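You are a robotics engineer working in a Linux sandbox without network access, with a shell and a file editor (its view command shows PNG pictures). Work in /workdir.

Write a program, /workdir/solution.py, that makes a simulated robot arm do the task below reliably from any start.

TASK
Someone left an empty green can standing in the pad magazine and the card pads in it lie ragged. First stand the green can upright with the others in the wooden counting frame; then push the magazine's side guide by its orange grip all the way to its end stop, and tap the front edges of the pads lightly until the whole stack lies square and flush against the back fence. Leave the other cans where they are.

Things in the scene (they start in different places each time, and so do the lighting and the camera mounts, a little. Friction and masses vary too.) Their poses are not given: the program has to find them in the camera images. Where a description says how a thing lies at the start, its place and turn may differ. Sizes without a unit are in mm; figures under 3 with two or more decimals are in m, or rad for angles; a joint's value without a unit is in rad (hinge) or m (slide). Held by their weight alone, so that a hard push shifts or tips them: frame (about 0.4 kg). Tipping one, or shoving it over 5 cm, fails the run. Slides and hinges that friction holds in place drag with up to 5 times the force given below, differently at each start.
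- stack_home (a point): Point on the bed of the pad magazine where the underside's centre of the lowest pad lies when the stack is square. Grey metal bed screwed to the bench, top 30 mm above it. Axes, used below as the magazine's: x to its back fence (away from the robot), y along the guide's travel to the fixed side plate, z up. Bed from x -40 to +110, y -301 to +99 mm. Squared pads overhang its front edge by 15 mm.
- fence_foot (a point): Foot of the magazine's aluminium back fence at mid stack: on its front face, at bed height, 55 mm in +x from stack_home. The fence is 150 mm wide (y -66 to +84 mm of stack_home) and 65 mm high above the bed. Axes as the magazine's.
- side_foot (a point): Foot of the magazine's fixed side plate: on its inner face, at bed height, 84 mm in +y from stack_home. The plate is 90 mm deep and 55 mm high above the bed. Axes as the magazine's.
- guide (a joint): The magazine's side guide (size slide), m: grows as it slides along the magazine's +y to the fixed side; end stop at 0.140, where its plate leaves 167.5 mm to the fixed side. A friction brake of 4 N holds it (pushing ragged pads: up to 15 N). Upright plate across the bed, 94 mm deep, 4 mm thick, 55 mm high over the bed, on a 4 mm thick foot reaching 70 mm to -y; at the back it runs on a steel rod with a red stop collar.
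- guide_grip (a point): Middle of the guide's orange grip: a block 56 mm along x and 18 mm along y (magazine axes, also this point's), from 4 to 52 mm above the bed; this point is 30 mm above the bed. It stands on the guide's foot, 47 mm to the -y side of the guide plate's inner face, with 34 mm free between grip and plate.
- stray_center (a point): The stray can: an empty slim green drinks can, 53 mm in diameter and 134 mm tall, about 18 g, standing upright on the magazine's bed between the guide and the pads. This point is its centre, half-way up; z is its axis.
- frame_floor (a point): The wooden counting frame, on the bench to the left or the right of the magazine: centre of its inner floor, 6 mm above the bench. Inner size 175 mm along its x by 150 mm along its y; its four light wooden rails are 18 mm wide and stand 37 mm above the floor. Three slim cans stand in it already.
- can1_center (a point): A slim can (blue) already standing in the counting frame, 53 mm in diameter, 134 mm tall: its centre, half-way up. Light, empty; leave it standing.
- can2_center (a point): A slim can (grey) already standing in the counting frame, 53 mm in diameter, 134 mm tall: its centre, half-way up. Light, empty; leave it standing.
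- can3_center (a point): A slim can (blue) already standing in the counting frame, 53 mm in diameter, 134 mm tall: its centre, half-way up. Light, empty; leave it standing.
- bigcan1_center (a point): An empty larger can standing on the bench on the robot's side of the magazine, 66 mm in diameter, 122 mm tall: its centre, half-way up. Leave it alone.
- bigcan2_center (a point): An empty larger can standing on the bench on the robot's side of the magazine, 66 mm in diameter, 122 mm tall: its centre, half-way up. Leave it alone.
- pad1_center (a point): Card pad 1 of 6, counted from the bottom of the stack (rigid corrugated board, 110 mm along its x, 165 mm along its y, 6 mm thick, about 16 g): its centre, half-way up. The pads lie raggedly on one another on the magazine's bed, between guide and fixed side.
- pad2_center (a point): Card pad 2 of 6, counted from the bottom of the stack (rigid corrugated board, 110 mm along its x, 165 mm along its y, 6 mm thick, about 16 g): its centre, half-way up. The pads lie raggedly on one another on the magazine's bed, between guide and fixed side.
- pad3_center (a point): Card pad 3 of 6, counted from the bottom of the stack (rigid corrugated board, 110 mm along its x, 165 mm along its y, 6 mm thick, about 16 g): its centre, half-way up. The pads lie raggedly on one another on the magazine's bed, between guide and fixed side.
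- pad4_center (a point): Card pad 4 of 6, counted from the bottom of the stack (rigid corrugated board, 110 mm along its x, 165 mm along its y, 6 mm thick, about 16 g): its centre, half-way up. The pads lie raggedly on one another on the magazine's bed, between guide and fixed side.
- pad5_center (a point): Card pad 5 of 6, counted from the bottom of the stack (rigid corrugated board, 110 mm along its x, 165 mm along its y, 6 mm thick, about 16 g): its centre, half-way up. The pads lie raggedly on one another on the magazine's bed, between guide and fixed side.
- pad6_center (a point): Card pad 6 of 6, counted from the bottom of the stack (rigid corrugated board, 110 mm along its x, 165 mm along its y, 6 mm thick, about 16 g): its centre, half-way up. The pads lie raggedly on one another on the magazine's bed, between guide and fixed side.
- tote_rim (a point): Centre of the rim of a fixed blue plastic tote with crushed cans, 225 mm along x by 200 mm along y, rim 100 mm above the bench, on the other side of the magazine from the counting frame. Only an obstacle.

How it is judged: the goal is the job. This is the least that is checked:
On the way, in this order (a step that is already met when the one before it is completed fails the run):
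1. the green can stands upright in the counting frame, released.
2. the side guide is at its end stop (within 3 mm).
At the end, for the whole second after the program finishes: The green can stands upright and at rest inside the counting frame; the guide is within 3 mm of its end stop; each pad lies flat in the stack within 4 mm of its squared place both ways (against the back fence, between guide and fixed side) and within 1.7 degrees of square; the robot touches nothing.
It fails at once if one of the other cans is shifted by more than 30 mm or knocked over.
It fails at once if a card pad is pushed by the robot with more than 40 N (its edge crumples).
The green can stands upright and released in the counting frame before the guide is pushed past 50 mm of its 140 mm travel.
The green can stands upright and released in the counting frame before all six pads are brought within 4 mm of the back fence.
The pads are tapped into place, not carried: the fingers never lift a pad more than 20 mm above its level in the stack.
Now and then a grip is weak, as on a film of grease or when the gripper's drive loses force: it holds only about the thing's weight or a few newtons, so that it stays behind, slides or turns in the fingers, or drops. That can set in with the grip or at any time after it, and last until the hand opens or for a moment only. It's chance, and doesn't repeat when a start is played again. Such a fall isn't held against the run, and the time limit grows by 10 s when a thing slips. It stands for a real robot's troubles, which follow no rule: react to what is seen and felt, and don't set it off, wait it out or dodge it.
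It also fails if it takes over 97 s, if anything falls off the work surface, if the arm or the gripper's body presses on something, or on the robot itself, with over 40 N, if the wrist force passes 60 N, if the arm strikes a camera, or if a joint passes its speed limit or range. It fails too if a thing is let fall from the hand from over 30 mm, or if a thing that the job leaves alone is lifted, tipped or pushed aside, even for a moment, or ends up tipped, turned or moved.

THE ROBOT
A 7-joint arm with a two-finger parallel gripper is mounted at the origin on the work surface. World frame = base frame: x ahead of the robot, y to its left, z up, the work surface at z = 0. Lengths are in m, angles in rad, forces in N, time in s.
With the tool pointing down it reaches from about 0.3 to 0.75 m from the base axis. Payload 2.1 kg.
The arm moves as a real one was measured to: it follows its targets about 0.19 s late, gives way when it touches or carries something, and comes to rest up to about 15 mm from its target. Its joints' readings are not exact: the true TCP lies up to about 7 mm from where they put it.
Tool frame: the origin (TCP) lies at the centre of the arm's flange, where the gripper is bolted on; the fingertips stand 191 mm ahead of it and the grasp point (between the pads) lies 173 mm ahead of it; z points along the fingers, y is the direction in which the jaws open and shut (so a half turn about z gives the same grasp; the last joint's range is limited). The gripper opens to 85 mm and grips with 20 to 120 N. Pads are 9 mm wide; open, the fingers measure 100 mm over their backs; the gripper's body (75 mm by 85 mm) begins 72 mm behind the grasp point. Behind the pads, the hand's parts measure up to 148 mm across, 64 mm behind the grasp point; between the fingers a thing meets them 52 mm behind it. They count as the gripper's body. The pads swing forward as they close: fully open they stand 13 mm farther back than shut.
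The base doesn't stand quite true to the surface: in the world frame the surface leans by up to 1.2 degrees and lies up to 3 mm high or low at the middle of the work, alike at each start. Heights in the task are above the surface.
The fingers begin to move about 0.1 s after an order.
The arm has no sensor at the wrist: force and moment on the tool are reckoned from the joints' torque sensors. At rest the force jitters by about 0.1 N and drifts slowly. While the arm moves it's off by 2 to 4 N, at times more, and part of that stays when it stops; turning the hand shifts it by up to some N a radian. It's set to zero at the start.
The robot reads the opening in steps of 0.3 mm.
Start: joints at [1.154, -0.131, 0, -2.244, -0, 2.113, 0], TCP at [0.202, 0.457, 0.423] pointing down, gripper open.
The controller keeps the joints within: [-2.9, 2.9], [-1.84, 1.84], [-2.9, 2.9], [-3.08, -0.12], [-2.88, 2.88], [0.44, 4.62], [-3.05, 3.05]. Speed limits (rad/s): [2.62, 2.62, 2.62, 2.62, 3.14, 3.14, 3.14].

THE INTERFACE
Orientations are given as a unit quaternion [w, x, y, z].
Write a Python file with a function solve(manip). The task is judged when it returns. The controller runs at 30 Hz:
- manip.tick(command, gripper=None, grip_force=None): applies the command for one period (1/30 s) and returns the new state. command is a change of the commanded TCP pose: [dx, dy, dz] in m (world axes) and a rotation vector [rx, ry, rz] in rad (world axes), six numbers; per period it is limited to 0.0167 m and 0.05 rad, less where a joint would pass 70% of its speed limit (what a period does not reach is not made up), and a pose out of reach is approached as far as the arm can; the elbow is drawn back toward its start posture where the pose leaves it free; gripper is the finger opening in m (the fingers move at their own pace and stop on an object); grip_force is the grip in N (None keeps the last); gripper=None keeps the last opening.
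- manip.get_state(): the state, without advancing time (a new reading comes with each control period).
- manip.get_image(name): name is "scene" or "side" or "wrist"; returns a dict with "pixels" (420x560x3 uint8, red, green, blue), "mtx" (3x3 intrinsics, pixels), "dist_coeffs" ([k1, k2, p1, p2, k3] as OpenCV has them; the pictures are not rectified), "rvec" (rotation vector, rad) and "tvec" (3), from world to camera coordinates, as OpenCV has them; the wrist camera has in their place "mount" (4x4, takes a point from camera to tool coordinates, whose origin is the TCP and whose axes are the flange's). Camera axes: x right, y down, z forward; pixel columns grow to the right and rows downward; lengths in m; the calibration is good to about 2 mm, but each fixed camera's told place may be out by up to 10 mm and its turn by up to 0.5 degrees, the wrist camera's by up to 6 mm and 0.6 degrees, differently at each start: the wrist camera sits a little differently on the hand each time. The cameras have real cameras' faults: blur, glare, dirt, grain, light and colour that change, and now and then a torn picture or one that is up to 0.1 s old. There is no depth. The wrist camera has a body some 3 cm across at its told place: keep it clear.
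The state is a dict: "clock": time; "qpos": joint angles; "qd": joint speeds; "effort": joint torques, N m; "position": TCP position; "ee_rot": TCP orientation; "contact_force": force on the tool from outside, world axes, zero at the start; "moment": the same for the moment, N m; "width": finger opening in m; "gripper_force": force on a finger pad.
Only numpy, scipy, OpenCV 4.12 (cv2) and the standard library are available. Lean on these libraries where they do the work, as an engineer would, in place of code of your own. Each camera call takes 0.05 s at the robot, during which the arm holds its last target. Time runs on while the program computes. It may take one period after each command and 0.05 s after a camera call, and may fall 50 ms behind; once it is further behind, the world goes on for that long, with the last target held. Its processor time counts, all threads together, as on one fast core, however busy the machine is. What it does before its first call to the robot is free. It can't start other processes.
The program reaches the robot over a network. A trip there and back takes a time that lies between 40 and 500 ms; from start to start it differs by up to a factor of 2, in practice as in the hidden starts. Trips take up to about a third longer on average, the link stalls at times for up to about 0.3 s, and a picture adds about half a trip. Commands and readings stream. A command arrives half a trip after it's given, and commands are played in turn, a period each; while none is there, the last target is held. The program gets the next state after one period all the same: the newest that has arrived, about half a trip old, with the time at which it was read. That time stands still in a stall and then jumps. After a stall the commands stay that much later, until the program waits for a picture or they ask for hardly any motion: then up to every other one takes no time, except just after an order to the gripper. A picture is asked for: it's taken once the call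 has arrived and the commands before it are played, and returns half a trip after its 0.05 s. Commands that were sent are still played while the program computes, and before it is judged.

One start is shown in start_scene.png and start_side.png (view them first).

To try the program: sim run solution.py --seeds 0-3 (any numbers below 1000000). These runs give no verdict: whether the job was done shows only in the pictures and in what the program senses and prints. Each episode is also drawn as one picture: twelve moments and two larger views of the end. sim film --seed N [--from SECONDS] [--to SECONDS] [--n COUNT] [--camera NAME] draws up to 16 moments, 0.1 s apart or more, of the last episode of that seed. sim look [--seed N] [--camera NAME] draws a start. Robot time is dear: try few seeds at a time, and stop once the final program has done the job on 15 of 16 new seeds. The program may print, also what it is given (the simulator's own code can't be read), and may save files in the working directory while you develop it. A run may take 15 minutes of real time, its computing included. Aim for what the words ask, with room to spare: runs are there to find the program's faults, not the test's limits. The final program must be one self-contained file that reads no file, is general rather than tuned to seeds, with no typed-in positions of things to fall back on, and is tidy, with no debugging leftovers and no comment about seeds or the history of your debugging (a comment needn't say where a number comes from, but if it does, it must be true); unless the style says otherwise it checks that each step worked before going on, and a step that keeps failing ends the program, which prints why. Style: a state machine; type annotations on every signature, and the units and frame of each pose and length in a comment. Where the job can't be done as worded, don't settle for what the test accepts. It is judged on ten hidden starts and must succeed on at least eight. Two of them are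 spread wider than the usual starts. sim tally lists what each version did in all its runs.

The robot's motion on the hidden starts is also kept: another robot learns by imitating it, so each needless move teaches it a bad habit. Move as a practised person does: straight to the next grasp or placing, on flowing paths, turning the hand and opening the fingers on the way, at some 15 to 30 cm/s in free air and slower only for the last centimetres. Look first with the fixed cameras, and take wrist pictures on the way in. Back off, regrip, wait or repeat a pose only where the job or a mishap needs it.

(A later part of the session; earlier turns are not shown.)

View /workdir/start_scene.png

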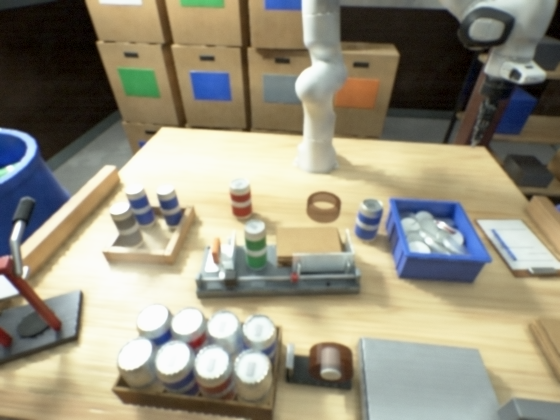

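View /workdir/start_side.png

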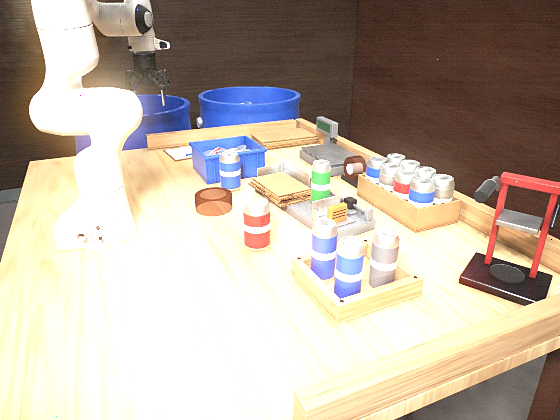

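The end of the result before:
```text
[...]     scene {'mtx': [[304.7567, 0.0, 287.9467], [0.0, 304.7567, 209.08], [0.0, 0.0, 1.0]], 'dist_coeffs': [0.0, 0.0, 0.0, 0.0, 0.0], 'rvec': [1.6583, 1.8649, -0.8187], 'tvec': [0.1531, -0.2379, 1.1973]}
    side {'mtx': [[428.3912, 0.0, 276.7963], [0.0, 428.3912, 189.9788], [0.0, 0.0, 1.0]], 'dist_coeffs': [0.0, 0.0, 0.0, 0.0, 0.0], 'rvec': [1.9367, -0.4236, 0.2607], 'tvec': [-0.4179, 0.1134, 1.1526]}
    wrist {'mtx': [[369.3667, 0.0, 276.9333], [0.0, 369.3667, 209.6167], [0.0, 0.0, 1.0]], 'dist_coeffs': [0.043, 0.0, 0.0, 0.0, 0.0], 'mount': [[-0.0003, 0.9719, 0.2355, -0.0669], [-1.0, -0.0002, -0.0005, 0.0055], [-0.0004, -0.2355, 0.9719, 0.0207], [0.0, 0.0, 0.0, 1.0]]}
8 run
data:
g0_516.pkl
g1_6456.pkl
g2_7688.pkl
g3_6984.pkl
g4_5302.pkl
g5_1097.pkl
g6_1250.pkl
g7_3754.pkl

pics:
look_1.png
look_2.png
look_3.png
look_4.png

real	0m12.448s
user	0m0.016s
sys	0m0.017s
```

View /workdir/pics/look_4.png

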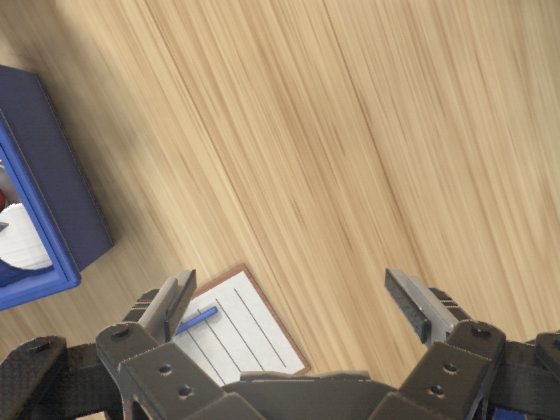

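```bash
cd /workdir; cat > dev/mont.py <<'E'
import pickle,glob,cv2,numpy as np
fs=sorted(glob.glob('data/g*.pkl'))
for n,(x0,x1,y0,y1) in (('scene',(60,520,140,350)),('side',(120,500,110,350))):
    ims=[cv2.resize(pickle.load(open(f,'rb'))[n]['pixels'][y0:y1,x0:x1,::-1],None,fx=2,fy=2,interpolation=cv2.INTER_CUBIC) for f in fs]
    cv2.imwrite(f'pics/m_{n}.png',np.vstack([np.hstack(ims[i:i+2]) for i in range(0,8,2)]))
d=pickle.load(open(fs[0],'rb'))
for n in ('scene','side'):
    R=cv2.Rodrigues(np.array(d[n]['rvec']))[0]; print(-R.T@np.array(d[n]['tvec']))
E
python3 dev/mont.py
```

View /workdir/pics/m_scene.png

View /workdir/pics/m_side.png

```text
[ 1.06704378 -0.02119491  0.68236112]
[-0.0189922  -1.09762711  0.55377359]
```

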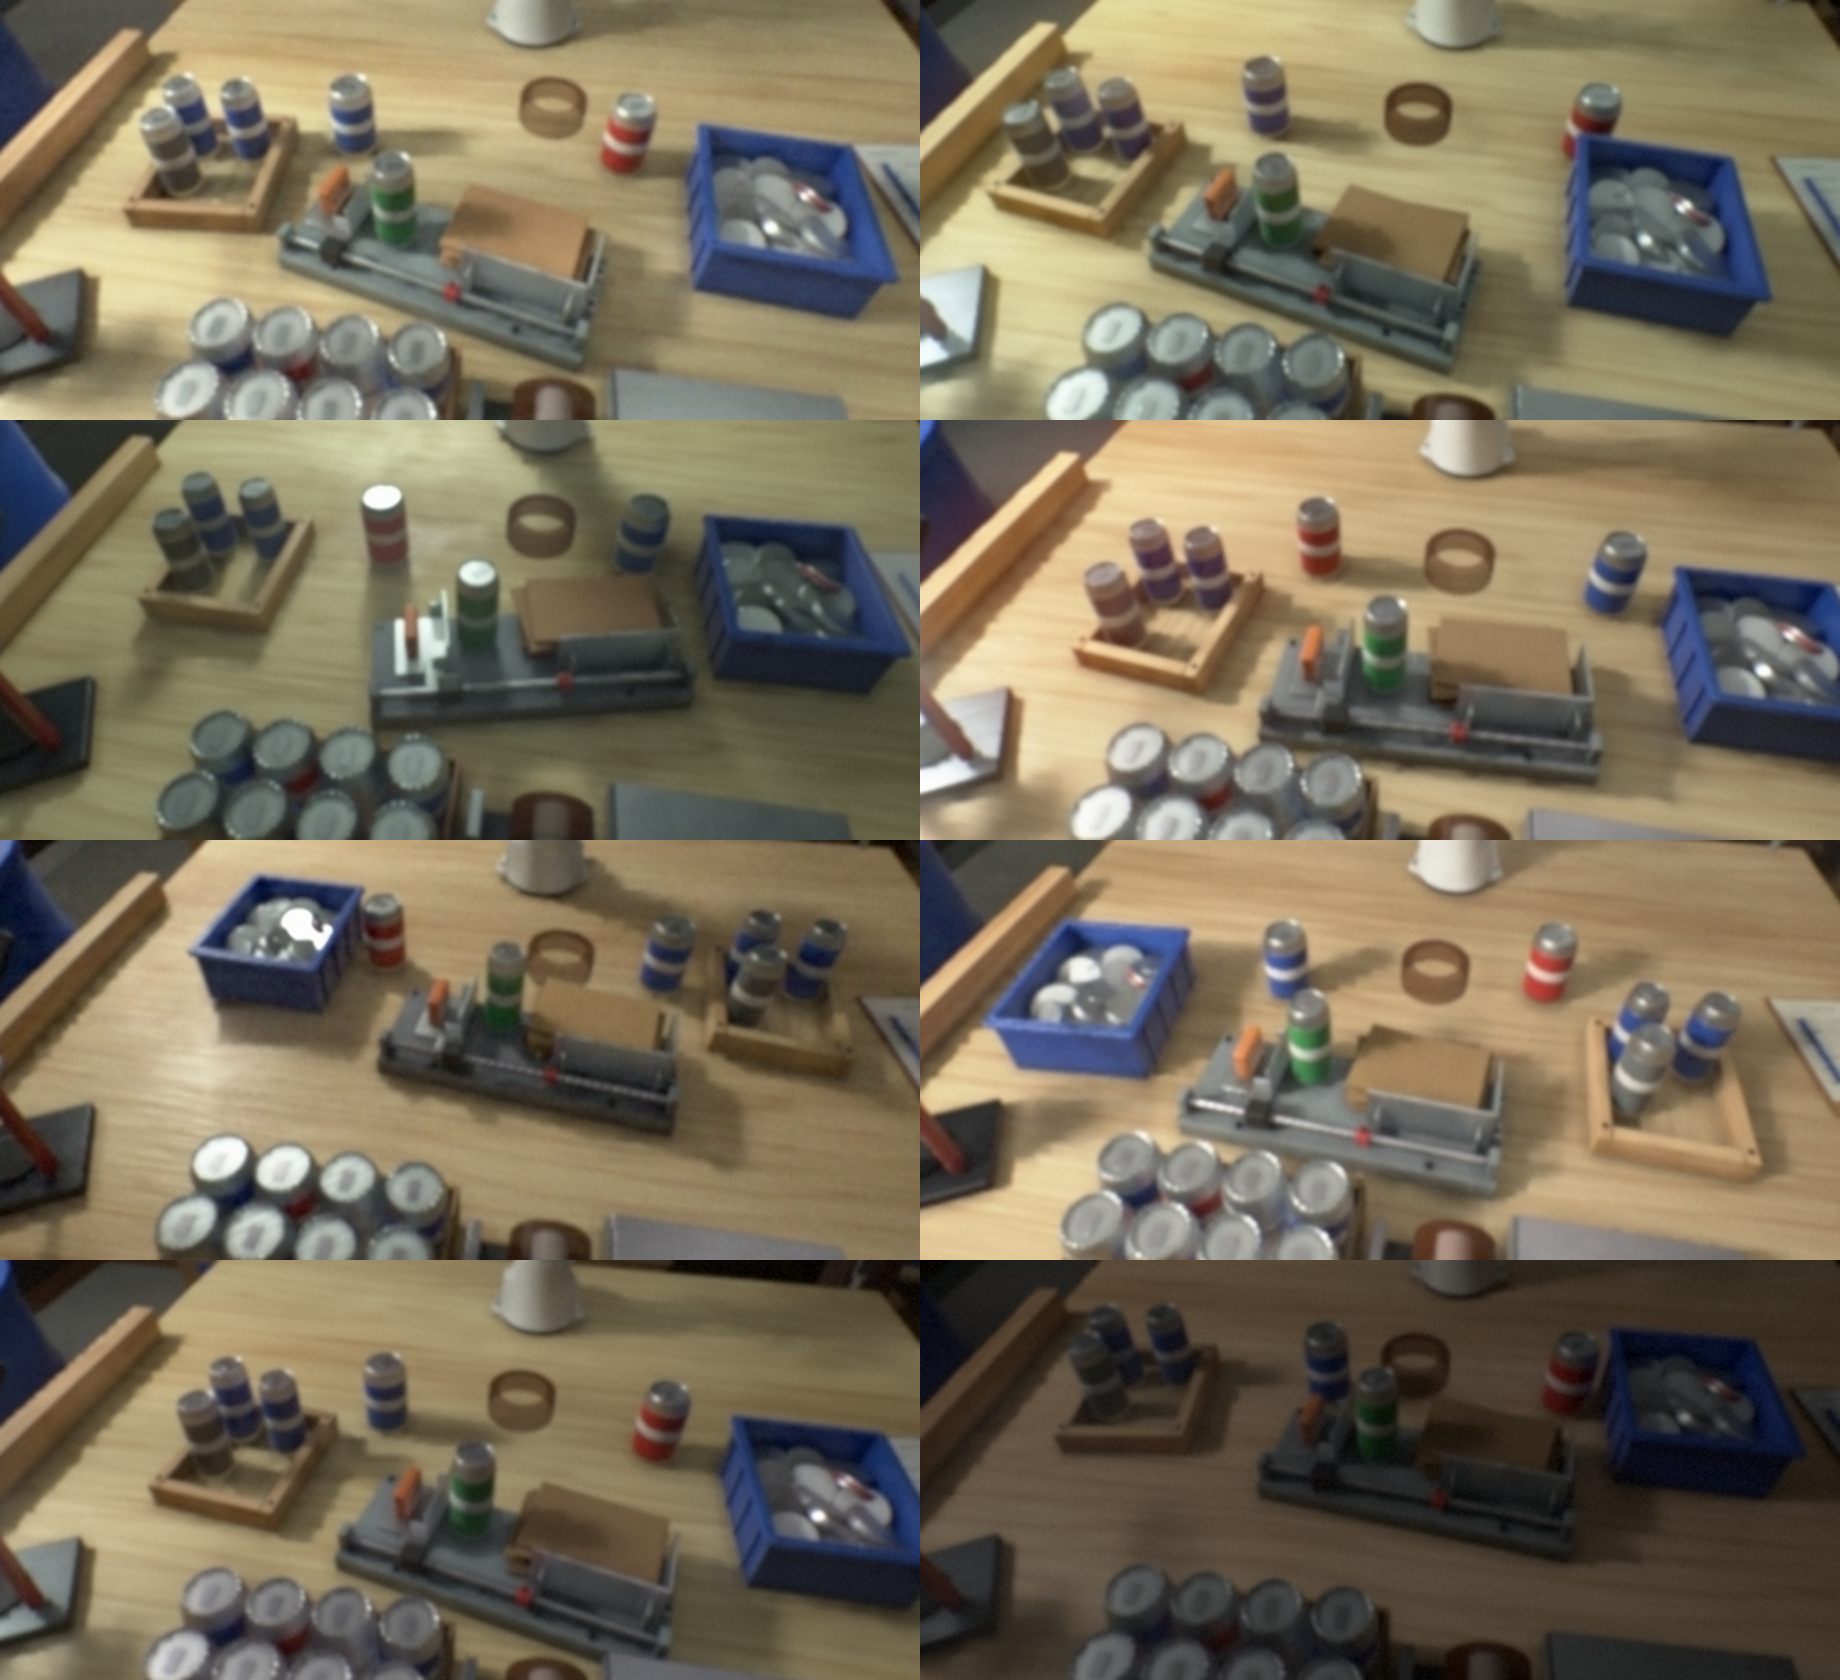

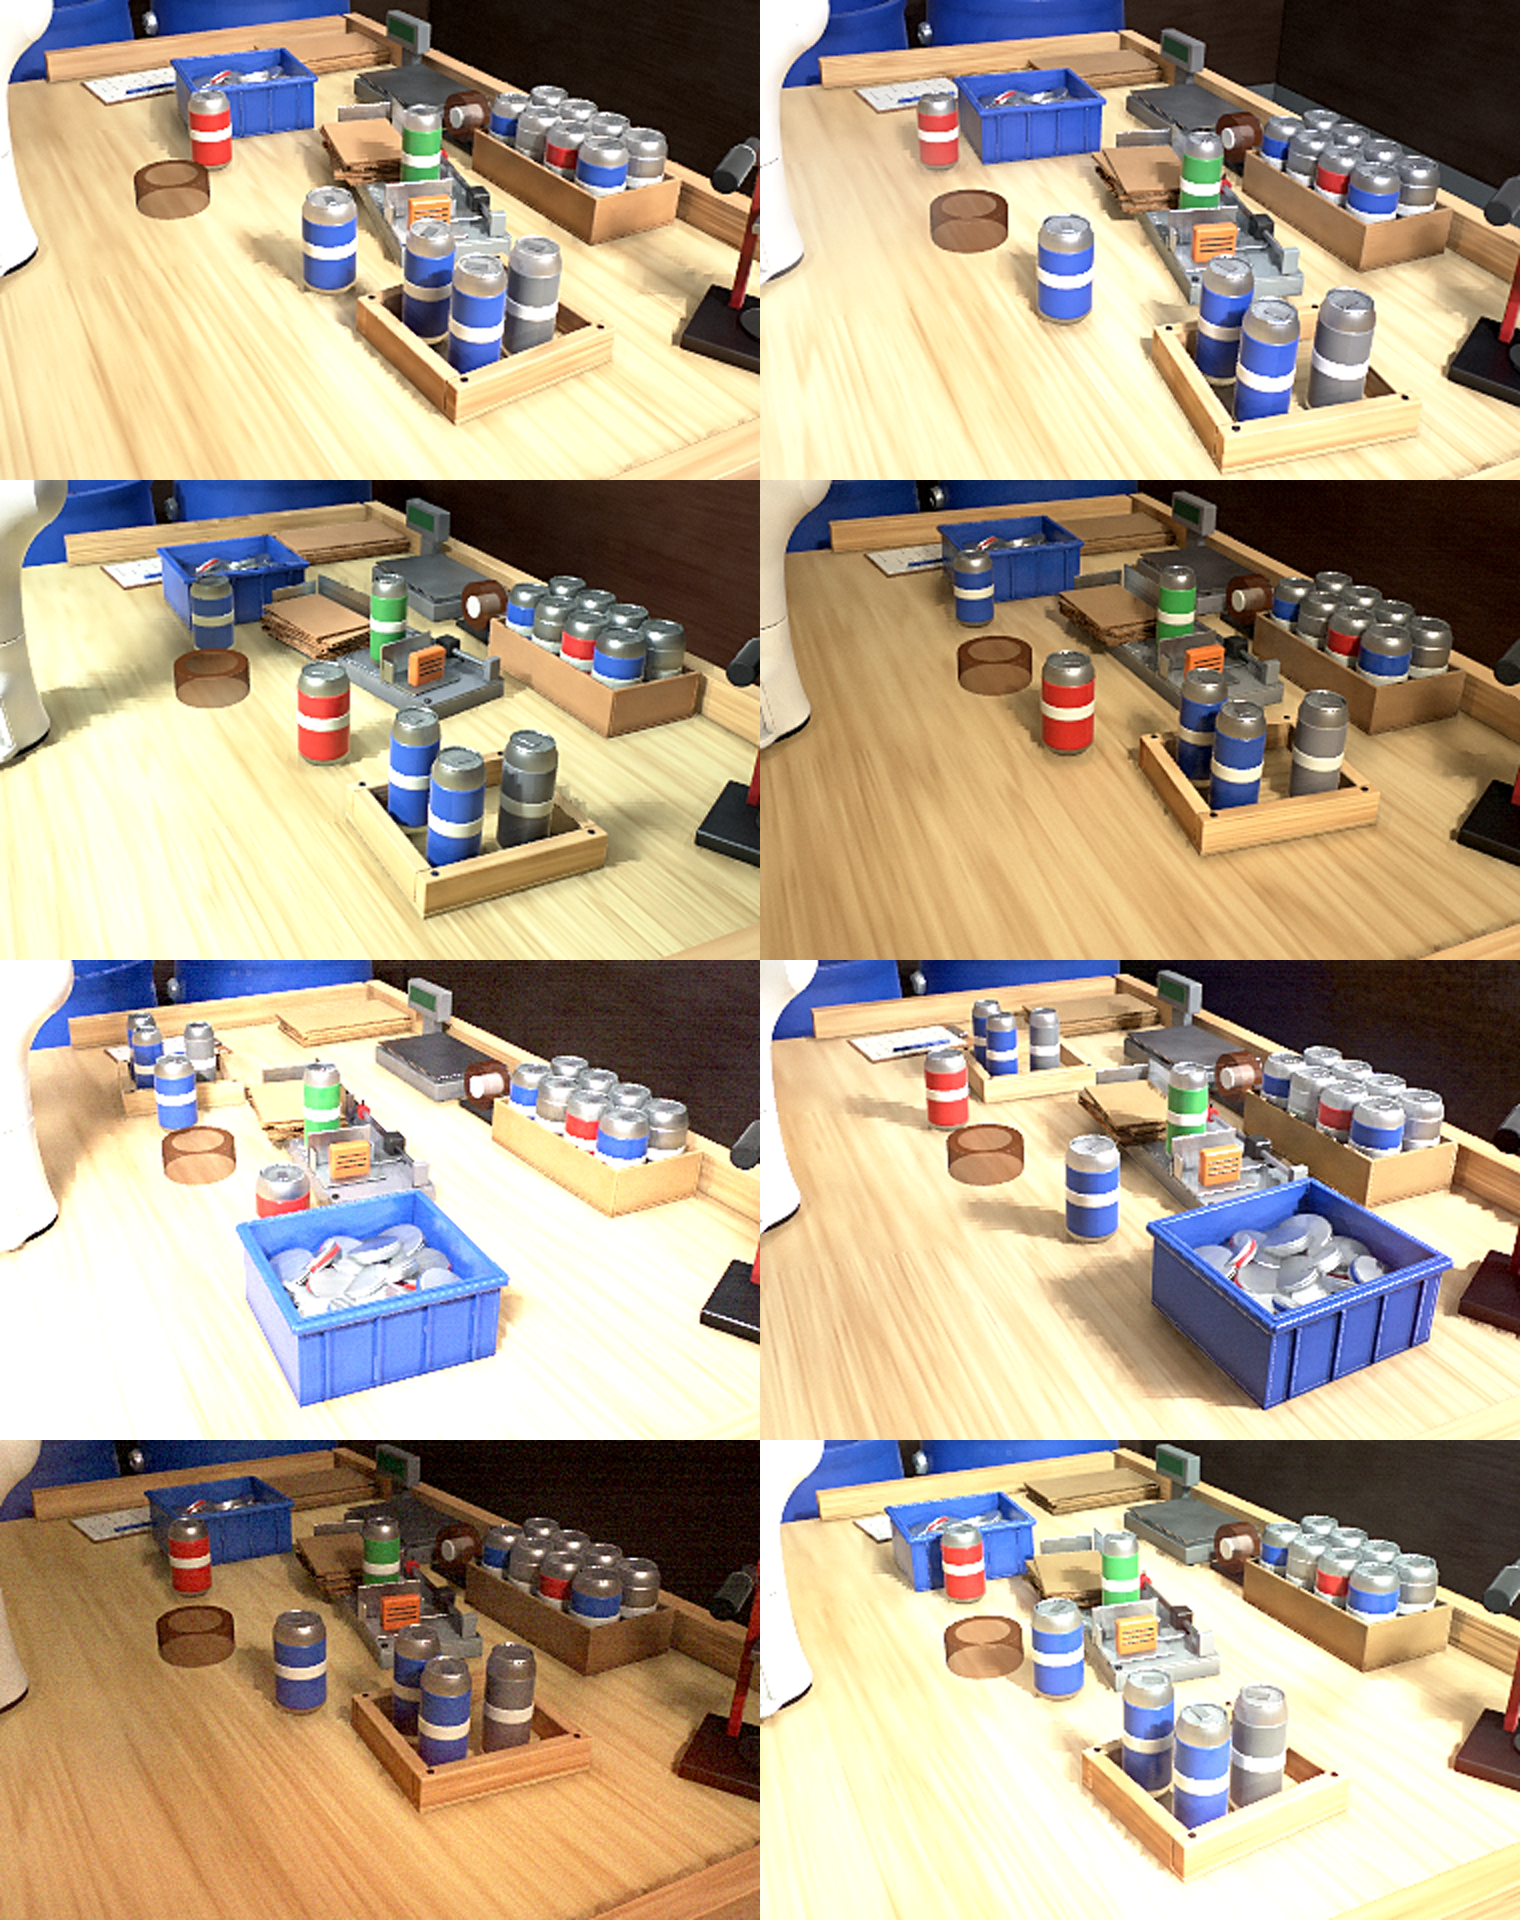

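```bash
cd /workdir; cat > dev/explore.py <<'E'
import pickle, os, numpy as np, cv2
from scipy.spatial.transform import Rotation as Ro
def ray(im,uv,z):
    R=cv2.Rodrigues(np.array(im['rvec']))[0]; c=-R.T@np.array(im['tvec'])
    d=R.T@np.linalg.solve(np.array(im['mtx']),[uv[0],uv[1],1]); return c+d*(z-c[2])/d[2]
def down(yaw): return Ro.from_euler('z',yaw)*Ro.from_euler('x',np.pi)
def solve(m):
    log=[];pics=[]
    s=m.get_state(); C=dict(p=s['position'].copy(),r=Ro.from_quat(s['ee_rot'],scalar_first=True))
    def tick(p,r,g=None):
        s=m.tick(np.r_[p-C['p'],(r*C['r'].inv()).as_rotvec()],g); C['p']=p;C['r']=r
        log.append((s,p,r.as_quat()))
    def go(p,r,T,g=None,hold=20):
        p0,r0=C['p'],C['r']; rv=(r*r0.inv()).as_rotvec(); n=int(T*30)
        for i in range(1,n+1):
            u=i/n;u=u**3*(10-15*u+6*u*u); tick(p0+(np.array(p)-p0)*u,Ro.from_rotvec(rv*u)*r0,g)
        for i in range(hold): tick(C['p'],C['r'])
    def pic(n,tag):
        im=m.get_image(n); pics.append((tag,n,im,m.get_state())); return im
    im=pic('scene','start'); pic('side','start'); pic('wrist','start')
    L=np.log(cv2.GaussianBlur(im['pixels'],(0,0),1).astype(float)+8)
    g=L[...,1]-np.maximum(L[...,0],L[...,2]); g[:170]=0; g[320:]=0
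    ys,xs=np.nonzero(g>0.6*g.max()); can=ray(im,(np.median(xs),np.median(ys)),0.09); can[0]-=0.02; print(can)
    go([can[0],can[1],0.41],down(0),3); pic('wrist','can')
    go([0.40,-0.43,0.43],down(0),2.2); pic('wrist','frame')
    go([can[0]-0.03,can[1]+0.15,0.37],down(0),2.5,0.0); pic('wrist','pads')
    go([0.70,0.0,0.62],Ro.from_euler('y',-0.5)*down(0),2.5,0.085); pic('scene','hand')
    go([0.70,0.0,0.62],Ro.from_euler('y',-0.5)*down(1.57),2.5,0.085); pic('scene','hand')
    go([0.70,0.0,0.62],Ro.from_euler('y',-0.5)*down(0),2.5,0.0); pic('scene','hand')
    pickle.dump((log,pics),open('/workdir/data/e0.pkl','wb'))
E
sim run dev/explore.py --seeds 0; cat > dev/v1.py <<'E'
import pickle,cv2,numpy as np
from scipy.spatial.transform import Rotation as Ro
log,pics=pickle.load(open('data/e0.pkl','rb'))
ims=[cv2.resize(p[2]['pixels'][...,::-1],None,fx=1.6,fy=1.6,interpolation=cv2.INTER_CUBIC) for p in pics[3:]]
cv2.imwrite('pics/a.png',np.vstack([np.hstack(ims[i:i+2]) for i in range(0,6,2)]))
np.set_printoptions(precision=1,suppress=True,linewidth=200)
for s,p,q in log[:400:5]:
    print('%.2f'%s['clock'],p*1000,(s['position']-p)*1000,np.degrees((Ro.from_quat(s['ee_rot'],scalar_first=True)*Ro.from_quat(q).inv()).as_rotvec()),s['contact_force'],'%.4f'%s['width'])
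E
python3 dev/v1.py
```

View /workdir/pics/a.png

```text
seed 0: ran (22.17 s)
  peaks (forces smoothed over 0.04 s; joint_speed as a share of its limit): {'wrist_N': 0.89, 'joint_speed': 0.36}
  printed:
    [ 0.58333622 -0.15626663  0.09      ]
seed 0 drawn, picture: /workdir/pics/film_9_0.png
1 run
0.47 [202.6 457.3 423.4] [-0.  0. -0.] [ 0. -0.  0.] [-0.1 -0.3 -0.1] 0.0853
0.65 [203.6 455.7 423.3] [-1.   1.6  0. ] [ 0.  -0.   0.2] [-0.1 -0.3  0. ] 0.0853
0.82 [208.3 448.1 423.2] [-5.7  9.2  0.2] [ 0. -0.  1.] [-0.1 -0.1  0.1] 0.0853
0.98 [218.7 431.4 422.8] [-13.6  24.8   0.5] [0.  0.  2.5] [ 0.2  0.5 -0.2] 0.0853
1.13 [235.6 404.1 422.2] [-23.   47.3  -0.3] [-0.1  0.2  4.4] [-0.7  1.6 -1.2] 0.0853
1.32 [259.2 366.1 421.4] [-30.   67.4  -2.2] [-0.4  0.6  5.9] [-1.3  2.1 -1.2] 0.0853
1.48 [288.8 318.3 420.3] [-37.6  85.6  -2. ] [-0.5  0.8  7.4] [-0.7  0.7 -1.2] 0.0853
1.65 [323.4 262.6 419.1] [-43.6  99.2  -0.9] [-0.5  0.8  8.6] [ 1.6  1.9 -2. ] 0.0853
1.82 [361.4 201.4 417.8] [-48.  107.2   0.2] [-0.5  0.7  9.7] [ 1.4  0.6 -1. ] 0.0853
1.98 [400.9 137.8 416.4] [-51.3 109.3   1.1] [-0.3  0.6 10.3] [ 2.   0.  -1.3] 0.0853
2.13 [440.   74.7 415. ] [-57.9 112.8   2. ] [-0.   0.6 11.1] [ 2.5  0.3 -0.8] 0.0853
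2.32 [476.8  15.4 413.7] [-61.3  97.5   2.3] [ 0.6  0.6 10.1] [ 2.1 -1.6 -0.6] 0.0853
2.48 [509.6 -37.4 412.6] [-64.   86.8   5.6] [ 0.9 -0.1  9.3] [ 2.7 -2.5 -2.1] 0.0853
2.65 [536.9 -81.5 411.6] [-60.6  74.1   7.6] [ 0.4 -0.5  8.2] [ 2.7 -2.5 -1.1] 0.0853
2.82 [ 557.9 -115.3  410.9] [-52.   60.    7.8] [ 0.2 -0.6  6.5] [ 3.  -2.7  0.6] 0.0853
2.98 [ 572.1 -138.2  410.4] [-39.5  44.1   6. ] [-0.2 -1.   4.6] [ 2.8 -2.9 -0.9] 0.0853
3.14 [ 580.1 -151.   410.1] [-27.   28.4   3.1] [-0.7 -1.3  2.8] [ 2.9 -5.5 -0.6] 0.0853
3.32 [ 583.  -155.8  410. ] [-14.4  12.4   0.3] [-1.1 -1.1  1.1] [ 3.  -3.6 -0.4] 0.0853
3.48 [ 583.3 -156.3  410. ] [-6.   3.7 -1.2] [-1.3 -0.9  0.1] [ 2.4 -2.6  0.3] 0.0853
3.65 [ 583.3 -156.3  410. ] [-2.1  1.2 -1.8] [-1.3 -0.8 -0. ] [ 2.8 -3.4 -1.5] 0.0853
3.82 [ 583.3 -156.3  410. ] [-0.9  1.3 -1.9] [-1.  -0.9  0.1] [ 3.3 -3.8 -1. ] 0.0853
3.98 [ 583.3 -156.3  410. ] [-0.4  1.4 -2.1] [-0.8 -0.9  0.1] [ 2.6 -3.5 -0.7] 0.0853
4.30 [ 583.3 -156.3  410. ] [ 0.3  1.1 -2.9] [-0.3 -1.   0.2] [ 3.7 -3.  -1. ] 0.0853
4.48 [ 582.1 -158.1  410.1] [ 1.7  2.6 -3.2] [-0.2 -1.1  0.2] [ 3.1 -3.2 -1.1] 0.0853
4.65 [ 576.8 -166.   410.7] [ 7.1 10.3 -4. ] [-0.1 -1.1  0.2] [ 2.8 -3.4 -1. ] 0.0853
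4.81 [ 565.8 -182.5  411.9] [17.4 23.5 -5.7] [ 0.1 -1.1 -0.1] [ 3.  -2.9 -0.7] 0.0853
4.98 [ 548.9 -207.7  413.8] [30.8 36.7 -7.8] [-0.1 -0.9 -0.7] [ 3.5 -3.7 -0.7] 0.0853
5.15 [ 527.  -240.3  416.1] [44.2 48.  -8.8] [-0.3 -0.8 -0.9] [ 2.6 -3.3 -0.1] 0.0853
5.32 [ 502.1 -277.6  418.9] [52.4 55.7 -9.3] [-0.4 -0.7 -0.9] [ 4.4 -2.5 -2.5] 0.0853
5.48 [ 476.1 -316.3  421.7] [54.8 58.4 -9. ] [-0.4 -0.7 -1. ] [ 4.1 -3.3 -1.5] 0.0853
5.65 [ 451.6 -353.   424.4] [52.  55.5 -8.1] [-0.4 -0.7 -1. ] [ 3.1 -3.9 -0.2] 0.0853
5.82 [ 430.6 -384.3  426.7] [45.1 48.1 -7. ] [-0.4 -0.8 -1.1] [ 2.9 -3.3 -0.4] 0.0853
5.98 [ 414.9 -407.8  428.4] [34.5 37.9 -7.1] [-0.6 -0.8 -1. ] [ 3.1 -2.1  0.3] 0.0853
6.15 [ 405.  -422.5  429.5] [21.9 26.6 -7.4] [-0.6 -0.8 -1. ] [ 3.9 -2.9 -0. ] 0.0853
6.32 [ 400.7 -428.9  429.9] [10.2 14.9 -4.6] [-0.7 -0.8 -0.9] [ 2.9 -3.   0.2] 0.0853
6.48 [ 400. -430.  430.] [ 1.7  5.6 -1.7] [-0.8 -0.9 -0.8] [ 3.  -3.6  0.2] 0.0853
6.65 [ 400. -430.  430.] [-0.5  2.6 -0.8] [-0.8 -1.  -0.8] [ 3.1 -3.2 -0.3] 0.0853
6.82 [ 400. -430.  430.] [ 0.6  3.2 -1.2] [-0.7 -1.  -0.6] [ 2.3 -2.8 -0.9] 0.0853
6.98 [ 400. -430.  430.] [ 1.4  3.6 -1.6] [-0.6 -1.1 -0.5] [ 2.3 -2.5 -0.5] 0.0853
7.15 [ 400. -430.  430.] [ 1.4  3.4 -1.7] [-0.5 -1.2 -0.5] [ 2.2 -2.7 -0.4] 0.0853
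7.49 [ 400.4 -428.9  429.8] [ 0.9  1.9 -1.6] [-0.4 -1.3 -0.5] [ 3.  -3.1 -0.8] 0.0853
7.66 [ 402.9 -421.9  428.8] [-1.3 -4.9 -0.7] [-0.3 -1.3 -0.5] [ 3.6 -2.8 -1.1] 0.0634
7.82 [ 408.9 -405.5  426.5] [ -5.4 -19.6   1.4] [-0.3 -1.3 -0.2] [ 3.7 -3.9 -0.8] 0.0395
7.99 [ 418.7 -378.4  422.7] [ -8.3 -39.6   4.1] [-0.2 -1.3  0.4] [ 2.7 -4.6  0.1] 0.0133
8.16 [ 432.2 -341.1  417.4] [-10.7 -59.9   4.2] [ 0.4 -0.8  0.5] [ 3.7 -4.6 -1.1] 0.0000
8.32 [ 448.7 -295.5  411. ] [-14.7 -77.1   5.5] [ 1.1 -0.1  0.5] [ 3.2 -4.2 -0.1] 0.0000
8.49 [ 467.1 -244.5  403.7] [-16.3 -85.3   8.1] [1.4 0.3 0.6] [ 3.2 -3.6 -0.1] 0.0000
8.65 [ 486.2 -191.7  396.3] [-18.2 -90.8  10. ] [1.5 0.4 0.7] [ 3.2 -4.3  0.2] 0.0000
8.82 [ 504.7 -140.8  389. ] [-17.2 -84.1   9.7] [1.5 0.5 0.8] [ 3.4 -3.2 -1.3] 0.0000
8.99 [521.2 -95.2 382.6] [-16.6 -74.7   9. ] [1.4 0.5 0.9] [ 3.7 -3.2 -0. ] 0.0000
9.16 [534.6 -57.9 377.3] [-17.1 -61.5  10. ] [1.2 0.5 0.9] [ 3.8 -2.5 -0.5] 0.0000
9.32 [544.5 -30.8 373.5] [-17.3 -46.9  10.3] [1.  0.3 0.8] [ 3.9 -2.6 -0.4] 0.0000
9.45 [550.4 -14.4 371.2] [-17.8 -37.6   8. ] [0.9 0.3 0.8] [ 3.2 -3.2 -0.4] 0.0000
9.66 [552.9  -7.4 370.2] [-11.6 -15.4   3.5] [0.9 0.5 0.7] [ 3.  -4.3 -0.3] 0.0000
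9.82 [553.3  -6.3 370. ] [-7.1 -6.6  1.7] [0.9 0.5 0.6] [ 3.9 -3.8  0.3] 0.0000
9.98 [553.3  -6.3 370. ] [-4.3 -1.7  0.8] [0.9 0.5 0.6] [ 3.  -5.   0.3] 0.0000
10.15 [553.3  -6.3 370. ] [-3.2 -0.1  0.5] [0.9 0.5 0.6] [ 3.3 -3.1  0.3] 0.0000
10.31 [553.3  -6.3 370. ] [-3.1 -0.7  0.5] [0.9 0.5 0.5] [ 3.4 -4.   0.1] 0.0000
10.49 [553.3  -6.3 370. ] [-3.  -1.   0.5] [0.8 0.5 0.5] [ 3.3 -3.3 -0.1] 0.0000
10.88 [553.7  -6.2 370.7] [-3.4 -0.8 -0.2] [0.8 0.6 0.5] [ 3.2 -3.2  0.5] 0.0000
11.05 [556.2  -6.1 374.8] [-5.7 -1.  -4.2] [0.7 1.  0.5] [ 3.3 -3.4 -0.1] 0.0234
11.22 [561.8  -5.9 384.5] [-10.3  -1.2 -12.1] [0.7 1.9 0.5] [ 2.1 -3.6 -1.8] 0.0484
11.38 [571.2  -5.5 400.5] [-16.   -1.5 -22. ] [0.6 3.  0.5] [ 2.3 -2.7 -0.2] 0.0734
11.55 [584.1  -5.  422.5] [-22.1  -1.7 -32.1] [0.6 4.  0.6] [ 3.  -2.8 -1.3] 0.0851
11.72 [599.9  -4.3 449.4] [-27.9  -2.  -40.3] [0.5 4.7 0.6] [ 4.6 -3.5 -0.5] 0.0851
11.88 [617.5  -3.5 479.4] [-32.6  -2.1 -45.6] [0.4 5.1 0.7] [ 4.2 -4.3  0.8] 0.0851
12.04 [635.8  -2.7 510.6] [-36.8  -2.2 -50.5] [0.4 5.5 0.8] [ 2.6 -3.  -0.2] 0.0851
12.22 [653.4  -2.  540.6] [-36.9  -2.2 -48.9] [0.5 5.  0.8] [ 2.5 -3.5  0.7] 0.0851
12.38 [669.2  -1.3 567.5] [-36.1  -2.1 -46.5] [0.5 4.3 0.8] [ 2.8 -3.8  2. ] 0.0851
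12.54 [682.1  -0.8 589.5] [-32.3  -2.1 -39.7] [0.6 3.3 0.9] [ 3.  -3.4  1.8] 0.0851
12.71 [691.5  -0.4 605.5] [-26.8  -2.  -30.7] [0.6 2.4 0.9] [ 3.8 -3.1  2.2] 0.0851
12.88 [697.2  -0.1 615.2] [-19.5  -1.9 -19.8] [0.6 1.2 1. ] [ 2.6 -3.   2.2] 0.0851
13.05 [699.6  -0.  619.3] [-12.5  -1.8 -10.8] [0.6 0.2 1. ] [ 3.8 -3.4  2.2] 0.0851
13.22 [700.   0. 620.] [-6.6 -1.6 -4.5] [ 0.6 -0.6  1. ] [ 3.2 -3.8  1.7] 0.0851
13.38 [700.   0. 620.] [-3.1 -1.6 -2.2] [ 0.6 -0.9  1. ] [ 1.7 -3.8  1.9] 0.0851
13.55 [700.   0. 620.] [-1.7 -1.5 -2.1] [ 0.6 -1.   1. ] [ 1.  -2.6  2. ] 0.0851
13.72 [700.   0. 620.] [-1.4 -1.4 -2.1] [ 0.5 -1.   1. ] [ 1.6 -3.5  1.8] 0.0851
13.88 [700.   0. 620.] [-1.4 -1.4 -2. ] [ 0.5 -1.   1. ] [ 1.7 -3.   2.1] 0.0851
14.22 [700.   0. 620.] [-1.4 -1.4 -1.9] [ 0.5 -1.   0.7] [ 1.4 -2.7  2.2] 0.0851
14.39 [700.   0. 620.] [-1.4 -1.4 -1.9] [ 1.2 -1.  -0.6] [ 1.4 -3.   2.1] 0.0851
```

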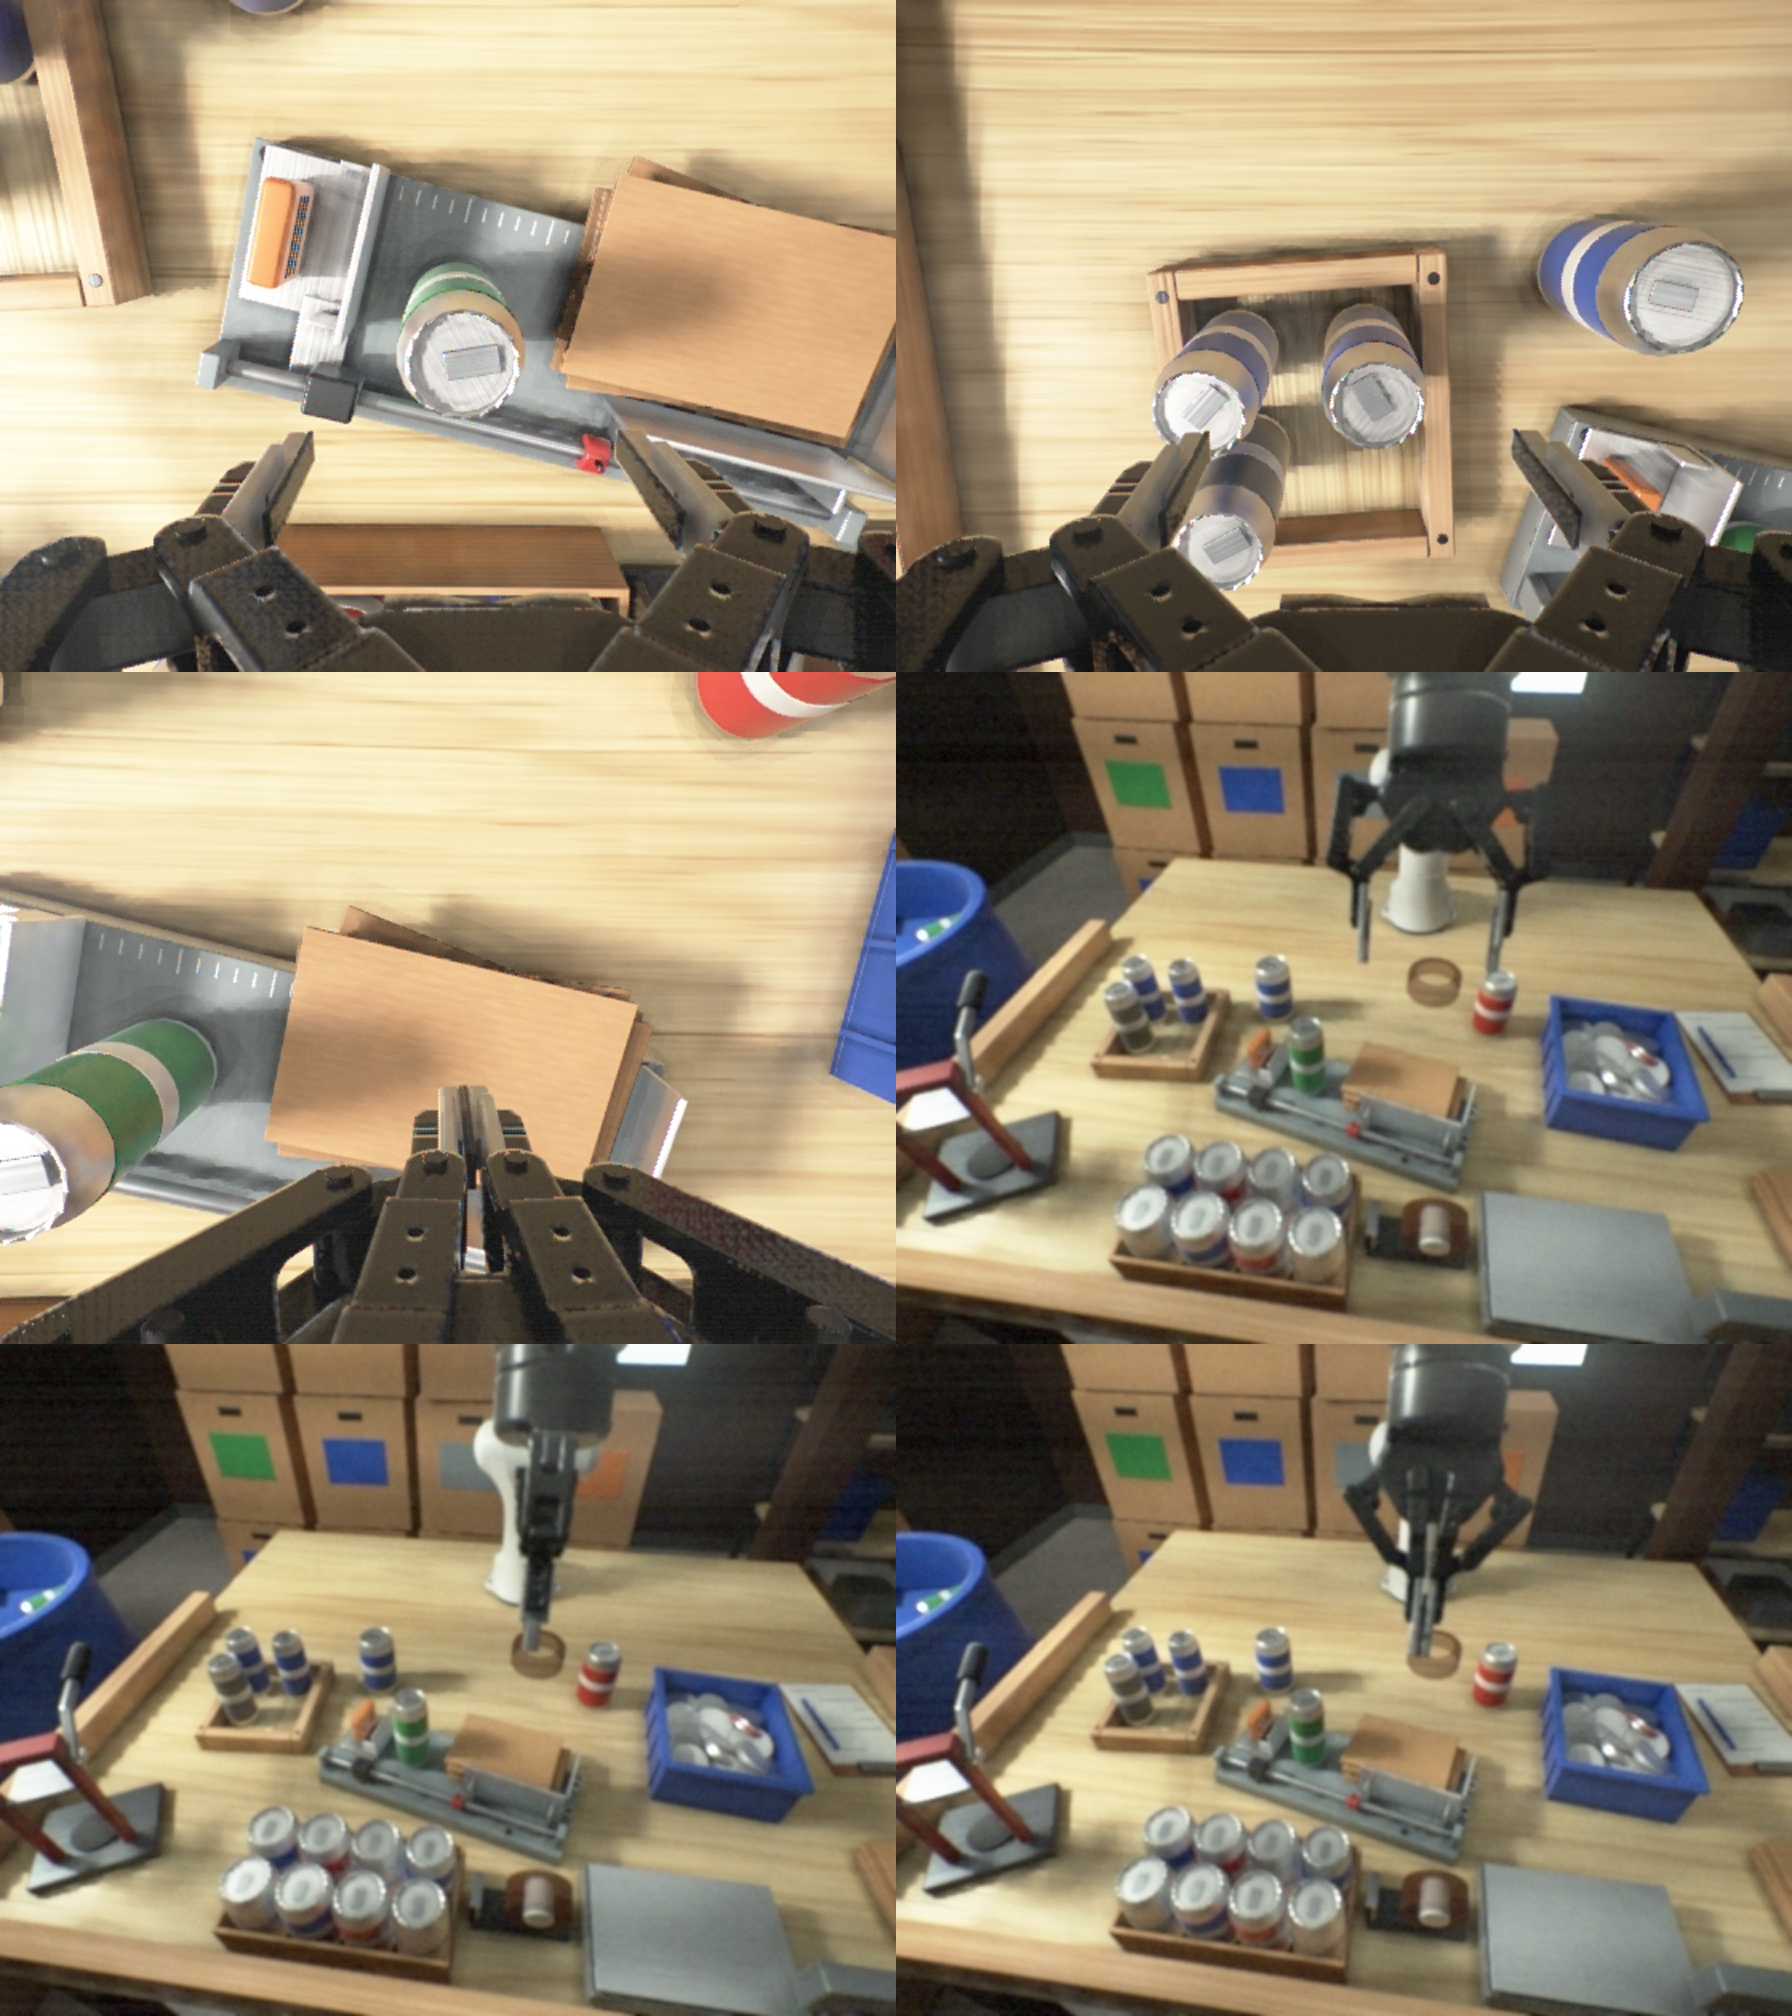

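```bash
cd /workdir; cat > dev/v2.py <<'E'
import pickle,cv2,numpy as np
from scipy.spatial.transform import Rotation as Ro
log,pics=pickle.load(open('data/e0.pkl','rb'))
out=[]
for p in pics[6:]:
    im,s=p[2],p[3]; R=Ro.from_quat(s['ee_rot'],scalar_first=True).as_matrix()
    # resample on a tool plane
    zz,aa=np.mgrid[0.08:0.21:0.0002,-0.06:0.06:0.0002]
    if p is pics[7]: loc=np.stack([aa,0*aa+0.046,zz],-1)
    else: loc=np.stack([0*aa,aa,zz],-1)
    uv=cv2.projectPoints((loc.reshape(-1,3)@R.T+s['position']),np.array(im['rvec']),np.array(im['tvec']),np.array(im['mtx']),None)[0].reshape(*zz.shape,2).astype(np.float32)
    o=cv2.remap(im['pixels'][...,::-1].copy(),uv[...,0],uv[...,1],cv2.INTER_CUBIC)
    o=(255*(o/255.)**0.6).astype(np.uint8)
    for k in range(0,650,50): cv2.putText(o,'-%d'%(80+k/5),(0,k+4),0,0.4,(0,0,255))
    out.append(o)
a=np.hstack(out)
w=[cv2.resize((255*(pics[i][2]['pixels'][240:390,x:x+150,::-1]/255.)**0.6).astype(np.uint8),(600,600),interpolation=cv2.INTER_CUBIC) for i,x in ((3,80),(3,360),(5,220))]
cv2.imwrite('pics/a.png',np.vstack([a[:,:1800],np.hstack(w)]))
E
python3 dev/v2.py
```

View /workdir/pics/a.png

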